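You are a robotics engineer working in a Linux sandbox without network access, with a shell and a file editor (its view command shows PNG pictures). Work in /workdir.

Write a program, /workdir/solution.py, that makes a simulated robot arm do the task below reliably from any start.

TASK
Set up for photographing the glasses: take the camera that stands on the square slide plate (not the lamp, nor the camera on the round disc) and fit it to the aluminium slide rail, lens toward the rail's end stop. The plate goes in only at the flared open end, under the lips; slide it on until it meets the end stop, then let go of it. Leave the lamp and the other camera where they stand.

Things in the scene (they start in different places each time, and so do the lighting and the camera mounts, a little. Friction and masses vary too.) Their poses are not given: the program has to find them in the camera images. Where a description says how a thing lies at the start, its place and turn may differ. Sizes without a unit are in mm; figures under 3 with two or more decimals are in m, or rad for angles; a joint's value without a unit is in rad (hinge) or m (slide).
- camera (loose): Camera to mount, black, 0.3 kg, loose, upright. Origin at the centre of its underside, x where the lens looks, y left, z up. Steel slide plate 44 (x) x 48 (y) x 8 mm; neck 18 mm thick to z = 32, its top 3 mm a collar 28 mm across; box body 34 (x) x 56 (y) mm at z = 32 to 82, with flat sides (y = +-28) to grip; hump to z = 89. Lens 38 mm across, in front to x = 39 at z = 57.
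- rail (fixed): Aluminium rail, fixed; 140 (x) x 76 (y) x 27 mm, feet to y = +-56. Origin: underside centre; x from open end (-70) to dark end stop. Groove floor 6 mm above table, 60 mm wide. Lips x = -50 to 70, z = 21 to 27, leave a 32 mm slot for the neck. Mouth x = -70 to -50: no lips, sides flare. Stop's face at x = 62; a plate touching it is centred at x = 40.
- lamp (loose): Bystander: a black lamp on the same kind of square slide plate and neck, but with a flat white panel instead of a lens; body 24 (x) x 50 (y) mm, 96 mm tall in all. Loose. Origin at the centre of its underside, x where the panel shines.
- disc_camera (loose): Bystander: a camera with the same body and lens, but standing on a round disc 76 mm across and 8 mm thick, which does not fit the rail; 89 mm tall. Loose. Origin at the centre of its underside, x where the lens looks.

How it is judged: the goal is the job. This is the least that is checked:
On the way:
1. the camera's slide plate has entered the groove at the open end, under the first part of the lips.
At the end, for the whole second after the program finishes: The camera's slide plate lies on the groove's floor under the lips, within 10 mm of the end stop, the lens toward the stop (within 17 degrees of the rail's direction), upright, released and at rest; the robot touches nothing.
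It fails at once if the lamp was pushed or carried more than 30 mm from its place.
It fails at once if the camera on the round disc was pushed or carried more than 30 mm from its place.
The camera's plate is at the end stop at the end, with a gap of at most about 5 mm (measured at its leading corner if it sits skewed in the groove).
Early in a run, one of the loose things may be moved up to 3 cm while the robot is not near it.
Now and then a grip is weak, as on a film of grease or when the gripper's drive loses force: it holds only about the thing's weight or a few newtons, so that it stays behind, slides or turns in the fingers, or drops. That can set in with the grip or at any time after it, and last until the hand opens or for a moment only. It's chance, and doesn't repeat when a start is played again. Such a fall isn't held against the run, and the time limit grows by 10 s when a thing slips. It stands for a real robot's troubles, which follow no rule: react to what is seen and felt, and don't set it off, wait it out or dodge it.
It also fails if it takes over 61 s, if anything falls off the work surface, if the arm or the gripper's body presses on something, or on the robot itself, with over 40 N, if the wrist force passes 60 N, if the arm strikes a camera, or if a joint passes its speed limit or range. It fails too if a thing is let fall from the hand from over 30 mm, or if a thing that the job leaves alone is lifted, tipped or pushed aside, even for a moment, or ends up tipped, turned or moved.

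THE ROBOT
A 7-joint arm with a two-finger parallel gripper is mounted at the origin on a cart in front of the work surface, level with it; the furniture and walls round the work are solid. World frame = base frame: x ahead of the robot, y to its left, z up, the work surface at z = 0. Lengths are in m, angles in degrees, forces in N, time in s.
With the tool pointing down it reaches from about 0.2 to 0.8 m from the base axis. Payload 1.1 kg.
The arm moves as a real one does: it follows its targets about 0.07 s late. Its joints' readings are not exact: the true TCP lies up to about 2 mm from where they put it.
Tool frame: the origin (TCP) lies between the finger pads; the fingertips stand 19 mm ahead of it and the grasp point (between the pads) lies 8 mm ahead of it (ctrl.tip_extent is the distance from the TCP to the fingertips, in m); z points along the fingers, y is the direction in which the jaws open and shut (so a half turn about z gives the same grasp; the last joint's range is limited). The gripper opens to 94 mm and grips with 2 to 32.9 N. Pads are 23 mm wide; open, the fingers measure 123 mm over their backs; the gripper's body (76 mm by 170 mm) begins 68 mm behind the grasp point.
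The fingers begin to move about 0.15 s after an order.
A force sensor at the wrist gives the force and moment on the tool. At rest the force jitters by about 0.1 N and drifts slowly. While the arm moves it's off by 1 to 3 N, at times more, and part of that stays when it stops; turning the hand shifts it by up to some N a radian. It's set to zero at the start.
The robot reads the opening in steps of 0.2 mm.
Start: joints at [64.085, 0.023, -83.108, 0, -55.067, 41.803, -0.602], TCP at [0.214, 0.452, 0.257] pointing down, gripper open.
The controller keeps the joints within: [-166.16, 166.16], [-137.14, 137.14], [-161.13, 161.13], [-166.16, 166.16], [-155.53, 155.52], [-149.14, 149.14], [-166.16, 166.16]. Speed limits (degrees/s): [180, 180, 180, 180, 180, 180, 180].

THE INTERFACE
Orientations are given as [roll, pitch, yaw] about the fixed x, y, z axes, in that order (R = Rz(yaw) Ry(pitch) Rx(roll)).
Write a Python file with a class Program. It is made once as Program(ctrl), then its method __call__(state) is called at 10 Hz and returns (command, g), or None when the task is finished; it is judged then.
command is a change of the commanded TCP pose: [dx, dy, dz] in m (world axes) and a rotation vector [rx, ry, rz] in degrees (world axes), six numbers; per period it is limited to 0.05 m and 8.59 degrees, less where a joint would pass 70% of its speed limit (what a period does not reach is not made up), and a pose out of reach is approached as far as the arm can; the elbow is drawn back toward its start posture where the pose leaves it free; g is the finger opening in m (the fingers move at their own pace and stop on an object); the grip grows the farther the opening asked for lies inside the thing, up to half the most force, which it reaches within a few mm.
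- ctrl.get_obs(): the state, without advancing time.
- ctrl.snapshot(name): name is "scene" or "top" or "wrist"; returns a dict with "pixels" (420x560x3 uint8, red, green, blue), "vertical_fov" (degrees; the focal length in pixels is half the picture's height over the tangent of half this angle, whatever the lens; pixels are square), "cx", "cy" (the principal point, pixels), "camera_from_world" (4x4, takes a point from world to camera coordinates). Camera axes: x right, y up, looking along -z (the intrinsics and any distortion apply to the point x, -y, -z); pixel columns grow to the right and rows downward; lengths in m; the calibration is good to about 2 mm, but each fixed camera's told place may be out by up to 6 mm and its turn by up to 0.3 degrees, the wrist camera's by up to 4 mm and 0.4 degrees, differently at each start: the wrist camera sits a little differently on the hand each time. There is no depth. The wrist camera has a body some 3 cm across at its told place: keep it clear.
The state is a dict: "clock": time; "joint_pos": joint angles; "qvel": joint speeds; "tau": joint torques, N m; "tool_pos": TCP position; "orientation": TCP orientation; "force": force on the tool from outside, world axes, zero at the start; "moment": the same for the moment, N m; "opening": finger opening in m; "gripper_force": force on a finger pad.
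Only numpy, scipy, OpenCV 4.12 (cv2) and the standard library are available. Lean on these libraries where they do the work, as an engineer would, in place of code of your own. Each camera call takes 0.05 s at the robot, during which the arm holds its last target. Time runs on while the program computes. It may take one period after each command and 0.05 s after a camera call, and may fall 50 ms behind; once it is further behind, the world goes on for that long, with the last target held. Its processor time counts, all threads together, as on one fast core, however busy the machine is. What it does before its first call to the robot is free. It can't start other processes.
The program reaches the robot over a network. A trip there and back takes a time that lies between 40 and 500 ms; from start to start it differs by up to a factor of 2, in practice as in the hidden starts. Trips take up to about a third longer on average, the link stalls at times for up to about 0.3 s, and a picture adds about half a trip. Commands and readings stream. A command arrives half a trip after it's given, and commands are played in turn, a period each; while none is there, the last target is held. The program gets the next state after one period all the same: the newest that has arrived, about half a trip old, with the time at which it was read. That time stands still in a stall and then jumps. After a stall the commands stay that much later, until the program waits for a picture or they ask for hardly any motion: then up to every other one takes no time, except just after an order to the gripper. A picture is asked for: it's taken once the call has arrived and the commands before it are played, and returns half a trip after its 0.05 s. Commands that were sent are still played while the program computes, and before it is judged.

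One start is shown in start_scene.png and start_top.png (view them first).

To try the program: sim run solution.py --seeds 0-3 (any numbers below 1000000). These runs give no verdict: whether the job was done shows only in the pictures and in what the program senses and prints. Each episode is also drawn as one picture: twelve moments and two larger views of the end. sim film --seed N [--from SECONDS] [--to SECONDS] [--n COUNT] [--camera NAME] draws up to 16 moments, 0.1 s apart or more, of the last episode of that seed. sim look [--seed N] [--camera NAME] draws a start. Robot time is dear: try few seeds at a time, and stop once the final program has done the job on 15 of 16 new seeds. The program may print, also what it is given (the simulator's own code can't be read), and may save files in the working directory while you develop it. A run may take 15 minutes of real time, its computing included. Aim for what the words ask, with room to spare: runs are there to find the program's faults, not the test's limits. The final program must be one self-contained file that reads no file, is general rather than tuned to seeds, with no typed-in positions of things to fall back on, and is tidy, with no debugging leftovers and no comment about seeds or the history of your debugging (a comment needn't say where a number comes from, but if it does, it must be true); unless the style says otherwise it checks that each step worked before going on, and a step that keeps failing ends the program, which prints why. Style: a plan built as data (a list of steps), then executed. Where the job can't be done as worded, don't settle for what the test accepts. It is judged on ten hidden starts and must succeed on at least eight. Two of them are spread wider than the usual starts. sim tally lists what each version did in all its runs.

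View /workdir/start_scene.png

View /workdir/start_top.png

```bash
cd /workdir; ls -la; sim --help; nproc; python3 -V; python3 -c "import matplotlib; print(matplotlib.__version__)"
```

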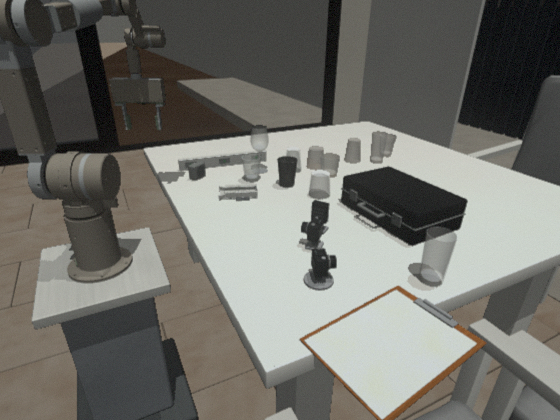

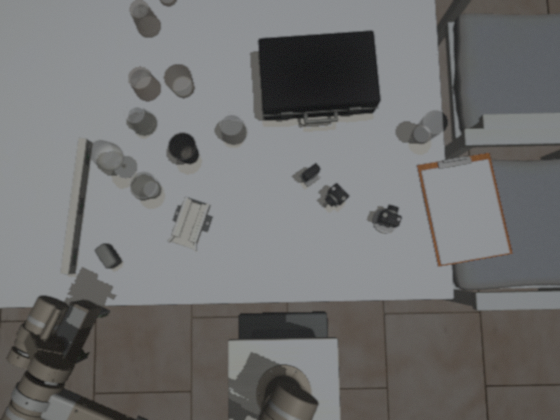

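```text
total 668
drwxr-xr-x  3 agent agent   4096 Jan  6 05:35 .
drwxr-xr-x 23 root  root    4096 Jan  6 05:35 ..
drwxr-xr-x  2 agent agent   4096 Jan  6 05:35 pics
-rw-r--r--  1 agent agent 389884 Jan  1  1970 start_scene.png
-rw-r--r--  1 agent agent 278094 Jan  1  1970 start_top.png
usage: sim [-h] {run,look,film,tally} ...

positional arguments:
  {run,look,film,tally}

options:
  -h, --help            show this help message and exit
4
Python 3.13.15
Traceback (most recent call last):
  File "<string>", line 1, in <module>
    import matplotlib; print(matplotlib.__version__)
    ^^^^^^^^^^^^^^^^^
ModuleNotFoundError: No module named 'matplotlib'
```

```bash
cd /workdir; sim run --help; sim look --help; sim film --help; sim tally; for s in 1 2 3 4 5 6; do sim look --seed $s --camera top; done; sim look --seed 1 --camera wrist; ls pics
```

```text
usage: sim run [-h] [--seeds SEEDS] [--film] program

positional arguments:
  program

options:
  -h, --help     show this help message and exit
  --seeds SEEDS
  --film
usage: sim look [-h] [--seed SEED] [--camera CAMERA]

options:
  -h, --help       show this help message and exit
  --seed SEED
  --camera CAMERA
usage: sim film [-h] [--seed SEED] [--from START] [--to STOP] [--n N]
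                [--camera CAMERA]

options:
  -h, --help       show this help message and exit
  --seed SEED
  --from START
  --to STOP
  --n N
  --camera CAMERA
no runs yet
picture: /workdir/pics/look_1.png
picture: /workdir/pics/look_2.png
picture: /workdir/pics/look_3.png
picture: /workdir/pics/look_4.png
picture: /workdir/pics/look_5.png
picture: /workdir/pics/look_6.png
picture: /workdir/pics/look_7.png
look_1.png
look_2.png
look_3.png
look_4.png
look_5.png
look_6.png
look_7.png
```

```bash
cd /workdir; python3 -c "
import cv2,numpy as np
im=[cv2.imread(f'pics/look_{i}.png') for i in range(1,8)]
print([i.shape for i in im])
cv2.imwrite('m.png',np.vstack([np.hstack(im[:3]),np.hstack(im[3:6])]))"
```

View /workdir/m.png

View /workdir/pics/look_7.png

```text
[(420, 560, 3), (420, 560, 3), (420, 560, 3), (420, 560, 3), (420, 560, 3), (420, 560, 3), (420, 560, 3)]
```

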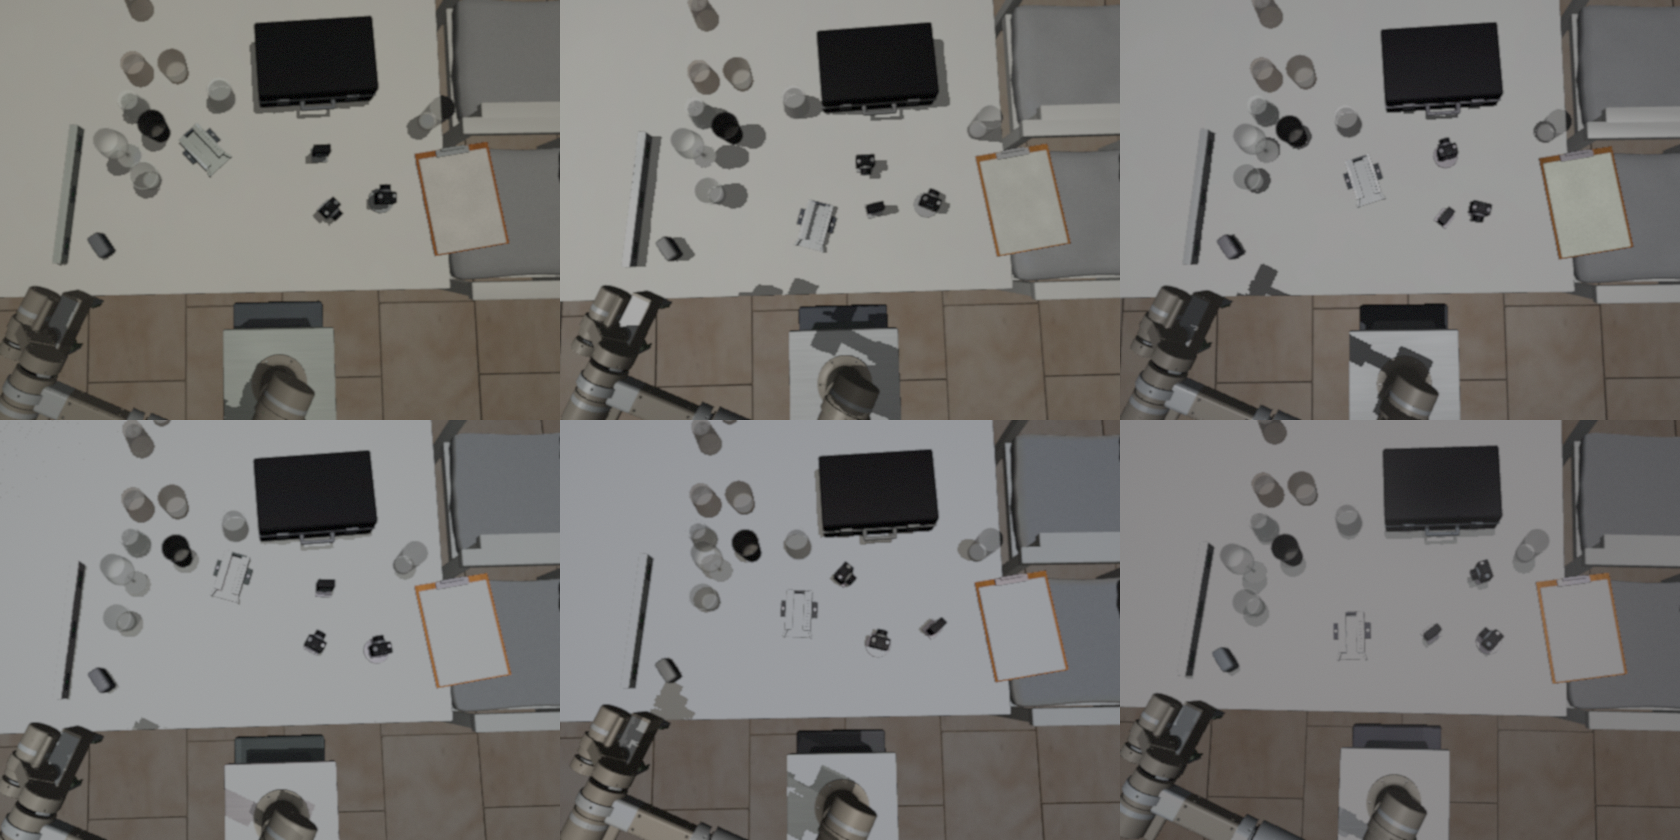

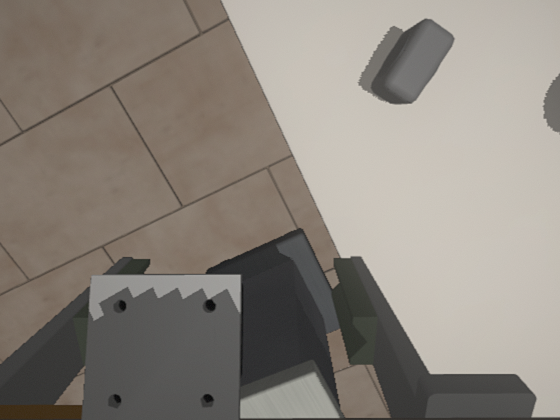

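```bash
cd /workdir; mkdir -p data; cat > explore.py <<'E'
import numpy as np, pickle, time
from scipy.spatial.transform import Rotation as Rot
np.set_printoptions(precision=4,suppress=True,linewidth=160)
class Program:
    def __init__(s,ctrl):
        s.c=ctrl; s.log=[]; s.g=s.run(); s.states=[]
    def __call__(s,st):
        s.st=st; s.states.append(st)
        return next(s.g,None)
    def snap(s,n):
        d=s.c.snapshot(n); o=s.c.get_obs(); s.log.append((n,d,o))
        print(n,{k:v for k,v in d.items() if k!='pixels'} if len(s.log)<4 else '',o['clock'],o['tool_pos'],o['orientation'],o['joint_pos'],o['force'])
    def go(s,p,yaw,v=0.3):
        R=Rot.from_euler('xyz',[180,0,yaw],degrees=True); p=np.array(p)
        rv=(R*s.R.inv()).as_rotvec(degrees=True); d=p-s.p
        n=int(max(np.linalg.norm(d)/v*15,np.linalg.norm(rv)/60*15,3))+1
        u=np.linspace(0,1,n+1); u=np.diff(3*u*u-2*u**3)
        for k in u: yield np.r_[d*k,rv*k],0.094
        s.p=p;s.R=R
        for k in range(4): yield np.zeros(6),0.094
    def run(s):
        print(s.st, s.c.tip_extent, [a for a in dir(s.c) if a[0]!='_'])
        s.p=np.array(s.st['tool_pos']); s.R=Rot.from_euler('xyz',s.st['orientation'],degrees=True)
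        for n in ['top','scene','wrist']: s.snap(n)
        y0=s.st['orientation'][2]
        d=s.log[-1][1]; T=np.linalg.inv(d['camera_from_world'])
        print('cam in tool',s.R.inv().apply(T[:3,3]-s.p), s.R.inv().as_matrix()@T[:3,:3])
        up=T[:3,1]; y=y0-np.degrees(np.arctan2(up[1],up[0])); print('yaw',y)
        for p,dy in [([.42,.15,.26],0),([.45,.15,.16],0),([.42,-.12,.26],0),([.45,-.15,.17],0),([.45,-.15,.2],-80),([.45,-.15,.2],80)]:
            yield from s.go(p,y+dy); s.snap('wrist')
        s.snap('top'); s.snap('scene')
        pickle.dump((s.log,s.states),open(f'/workdir/data/ex_{int(time.time())}.pkl','wb'))
E
sim run explore.py --seeds 1; ls data pics
```

```text
seed 1: ran (18.52 s)
  peaks (forces smoothed over 0.04 s; joint_speed as a share of its limit): {'wrist_N': 1.53, 'joint_speed': 0.33}
  printed:
    {'clock': 0.0, 'joint_pos': array([ 64.0855,   0.0565, -83.1659,   0.0045, -55.0795,  41.8036,  -0.602 ]), 'qvel': array([-0.1115, -0.0055,  0.1444,  0.1099,  0.077 ,  0.0932,  0.0634]), 'tau': array([ -0.0071, -20.3482,  20.5684,  -0.4214,   1.3606,   0.0004,   0.0078]), 'tool_pos': array([0.2136, 0.4516, 0.2567]), 'orientation': array([ 179.9944,   -0.1054, -115.312 ]), 'force': array([0., 0., 0.]), 'moment': array([ 0.0038, -0.0086,  0.0025]), 'gripper_force': 0.0, 'opening': 0.09405} 0.019 ['PlanningError', 'get_obs', 'snapshot', 'tip_extent']
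    top {'vertical_fov': 49.515876593364915, 'cx': 279.7395266226272, 'cy': 208.47127761260438, 'camera_from_world': array([[-0.0192, -0.9998,  0.0048,  0.0051],
           [ 0.9956, -0.0187,  0.0918, -0.4916],
           [-0.0917,  0.0066,  0.9958, -1.2983],
           [ 0.    ,  0.    ,  0.    ,  1.    ]])} 0.2667 [0.2136 0.4516 0.2567] [ 179.9942   -0.1023 -115.3125] [ 64.0852   0.0553 -83.1647   0.0047 -55.0798  41.8026  -0.6018] [-0.0429  0.0188 -0.0127]
    scene {'vertical_fov': 59.36916811080599, 'cx': 277.3010959346629, 'cy': 212.18719240064672, 'camera_from_world': array([[ 0.8996, -0.4368, -0.0021, -0.4769],
           [ 0.2067,  0.4213,  0.883 , -0.1416],
           [-0.3848, -0.7948,  0.4693, -0.9747],
           [ 0.    ,  0.    ,  0.    ,  1.    ]])} 0.6167 [0.2136 0.4516 0.2567] [ 179.9948   -0.1043 -115.3131] [ 64.0855   0.0563 -83.1648   0.0042 -55.0805  41.8027  -0.601 ] [-0.0139 -0.0401  0.0432]
    wrist {'vertical_fov': 65.76782036209066, 'cx': 282.9444265510337, 'cy': 210.31190862446795, 'camera_from_world': array([[ 0.9039, -0.4278, -0.001 , -0.0183],
           [ 0.4076,  0.862 , -0.3013, -0.4371],
           [ 0.1298,  0.2719,  0.9535, -0.5473],
           [ 0.    ,  0.    ,  0.    ,  1.    ]])} 1.0083 [0.2136 0.4516 0.2567] [ 179.9939   -0.1049 -115.3121] [ 64.0855   0.0553 -83.167    0.0051 -55.0794  41.8032  -0.6018] [-0.0505 -0.0303  0.0065]
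    cam in tool [-0.0818 -0.0189 -0.1336] [[ 0.0003 -0.9541 -0.2995]
     [-1.      0.     -0.001 ]
     [ 0.0009  0.2995 -0.9541]]
    yaw -180.00246529559195
    wrist  3.6833 [0.4202 0.1502 0.2608] [179.9651   0.0876 179.9427] [ 18.9873  -8.7216 -90.4698   0.0044 -58.605   39.5526  19.0453] [-0.6734  0.3282 -0.0915]
    wrist  5.0667 [0.4499 0.15   0.1592] [-179.9103   -0.0668  179.9946] [ 17.8608  -1.8348 -96.6661  -0.0651 -52.9078  32.352   17.8716] [-0.8326  0.0141  0.206 ]
    wrist  7.3167 [ 0.4198 -0.1209  0.2608] [-179.9085    0.0836  179.8982] [-16.6994 -10.2552 -91.7492  -0.0645 -59.1936  39.2061 -16.6071] [-0.5818  0.1223  0.168 ]
    wrist  8.5917 [ 0.4499 -0.1495  0.1692] [ 179.9469   -0.101  -179.9908] [-19.0341  -2.213  -95.7926   0.0173 -53.3675  33.1657 -19.0444] [-0.8267  0.2854  0.0882]
    wrist  11.4833 [ 0.4502 -0.1497  0.2007] [179.938    0.014   99.9015] [-19.0456  -3.27   -92.9683   0.0177 -54.5728  35.6679  61.0529] [-0.9547  0.9375 -0.1207]
    wrist  16.375 [ 0.4502 -0.1493  0.2014] [-179.9747    0.0818  -99.9421] [-19.0455  -3.2708 -92.8706   0.0847 -54.6393  35.7488 -99.1028] [-0.0679  0.176   0.2095]
    top  16.75 [ 0.4503 -0.1491  0.2014] [-179.9687    0.0981  -99.9382] [-19.0438  -3.2712 -92.8694   0.1018 -54.6389  35.7474 -99.1049] [-0.2291  0.2702  0.1995]
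    scene  17.1083 [ 0.4503 -0.1491  0.2014] [-179.972     0.1008  -99.9409] [-19.0455  -3.2709 -92.8703   0.104  -54.6399  35.7489 -99.1038] [-0.1893  0.1635  0.1586]
seed 1 drawn, picture: /workdir/pics/film_1_1.png
1 run
data:
ex_1799213791.pkl

pics:
film_1_1.png
look_1.png
look_2.png
look_3.png
look_4.png
look_5.png
look_6.png
look_7.png
```

```bash
cd /workdir; python3 -c "
import cv2,numpy as np,pickle,glob
log,st=pickle.load(open(glob.glob('data/ex*')[0],'rb'))
im=[l[1]['pixels'][...,::-1] for l in log[3:9]]
cv2.imwrite('m.png',np.vstack([np.hstack(im[:3]),np.hstack(im[3:6])]))
cv2.imwrite('m2.png',cv2.resize(np.hstack([log[0][1]['pixels'][100:260,160:420,::-1],log[1][1]['pixels'][140:300,180:440,::-1]]),None,fx=3.5,fy=3.5,interpolation=cv2.INTER_CUBIC))
print([round(s['clock'],3) for s in st][:60])
print(log[3][1].keys())
"
```

View /workdir/m.png

View /workdir/m2.png

View /workdir/pics/film_1_1.png

```text
[0.0, 1.108, 1.208, 1.308, 1.408, 1.508, 1.6, 1.708, 1.792, 1.908, 2.008, 2.1, 2.208, 2.308, 2.4, 2.5, 2.6, 2.7, 2.808, 2.9, 3.008, 3.108, 3.2, 3.3, 3.792, 3.892, 3.975, 4.092, 4.192, 4.283, 4.383, 4.483, 4.583, 4.692, 5.158, 5.267, 5.358, 5.467, 5.567, 5.667, 5.758, 5.867, 5.967, 6.067, 6.167, 6.258, 6.358, 6.467, 6.558, 6.658, 6.75, 6.867, 6.958, 7.433, 7.525, 7.633, 7.733, 7.833, 7.933, 8.017]
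dict_keys(['pixels', 'vertical_fov', 'cx', 'cy', 'camera_from_world'])
```

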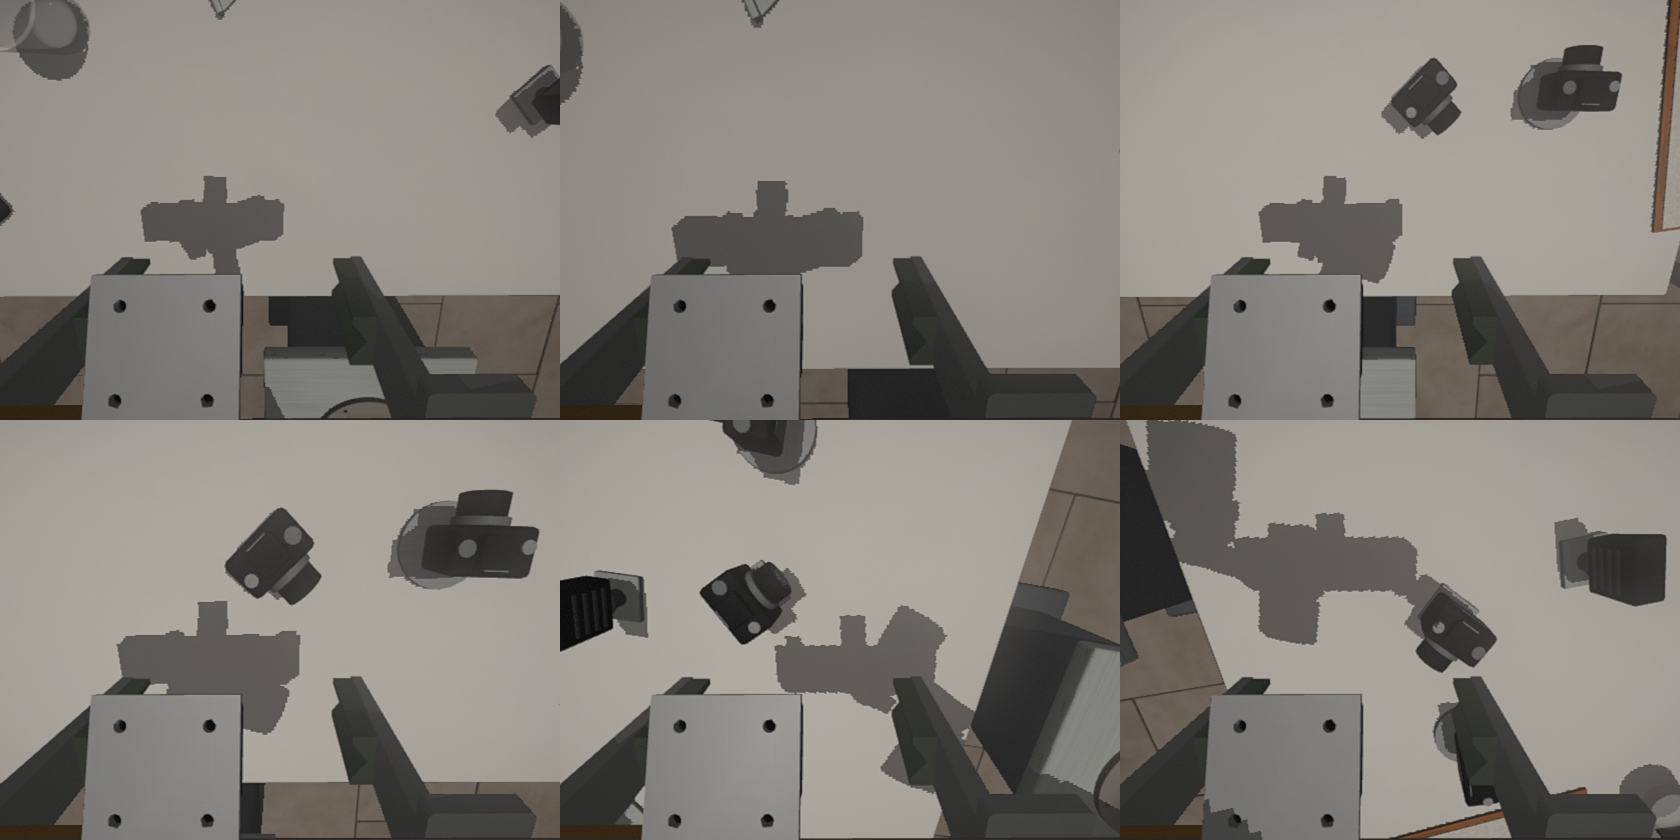

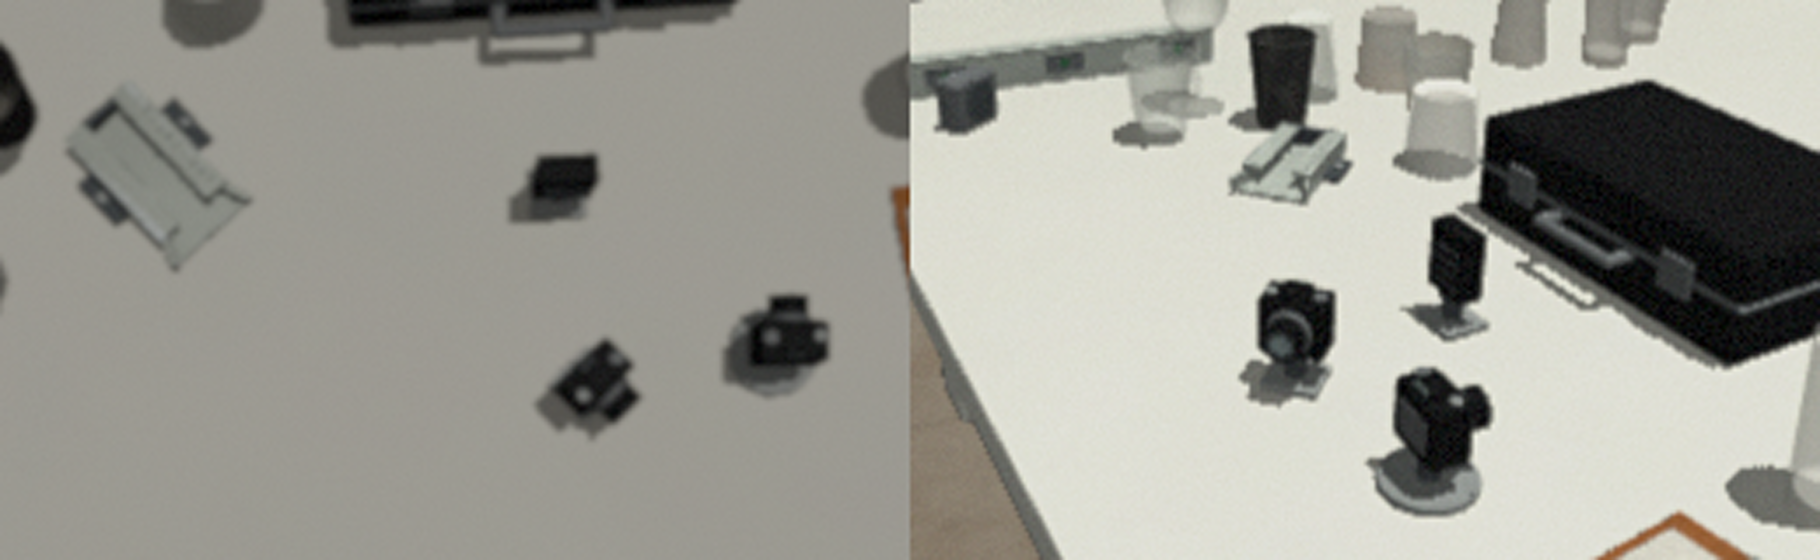

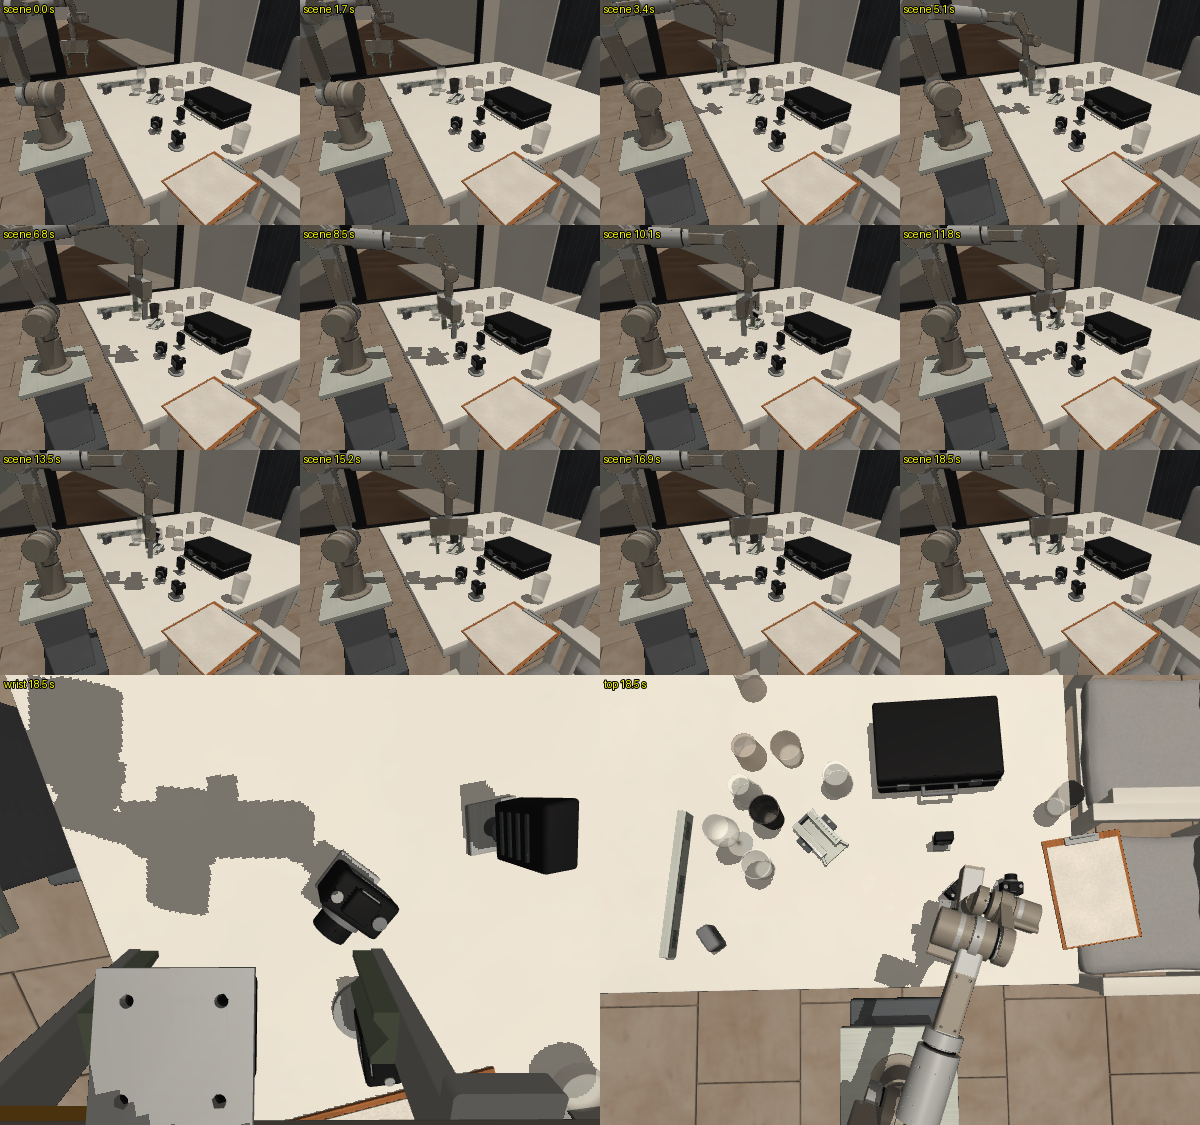

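```bash
cd /workdir; cat > u.py <<'E'
import cv2,numpy as np,pickle,glob
np.set_printoptions(precision=4,suppress=True,linewidth=160)
def bp(d,u,v,z):
    f=210/np.tan(np.radians(d['vertical_fov']/2));T=np.linalg.inv(d['camera_from_world'])
    r=T[:3,:3]@[(u-d['cx'])/f,-(v-d['cy'])/f,-1]; return T[:3,3]+r*(z-T[2,3])/r[2]
E
python3 -c "
from u import *
log,st=pickle.load(open(glob.glob('data/ex*')[0],'rb'))
t=log[0][1]
for u,v in [(104,115),(212,232),(187,122),(103,200)]: print(bp(t,160+u/3.5,100+v/3.5,.01))
d=log[6][1]
for u,v in [(282,88),(315,120),(259,176),(225,143),(293,115),(251,161)]: print(bp(d,u,v,.082))
cv2.imwrite('m.png',cv2.resize(np.vstack([log[6][1]['pixels'][50:200,200:560,::-1],log[7][1]['pixels'][110:260,0:360,::-1]]),None,fx=4,fy=4,interpolation=cv2.INTER_CUBIC)*np.uint8(1))
"
```

View /workdir/m.png

```text
[0.7234 0.2587 0.01  ]
[0.6211 0.1679 0.01  ]
[0.7161 0.1884 0.01  ]
[0.6502 0.2597 0.01  ]
[ 0.5447 -0.1676  0.082 ]
[ 0.525  -0.1893  0.082 ]
[ 0.4876 -0.1516  0.082 ]
[ 0.5101 -0.1293  0.082 ]
[ 0.5281 -0.1748  0.082 ]
[ 0.498  -0.1464  0.082 ]
```

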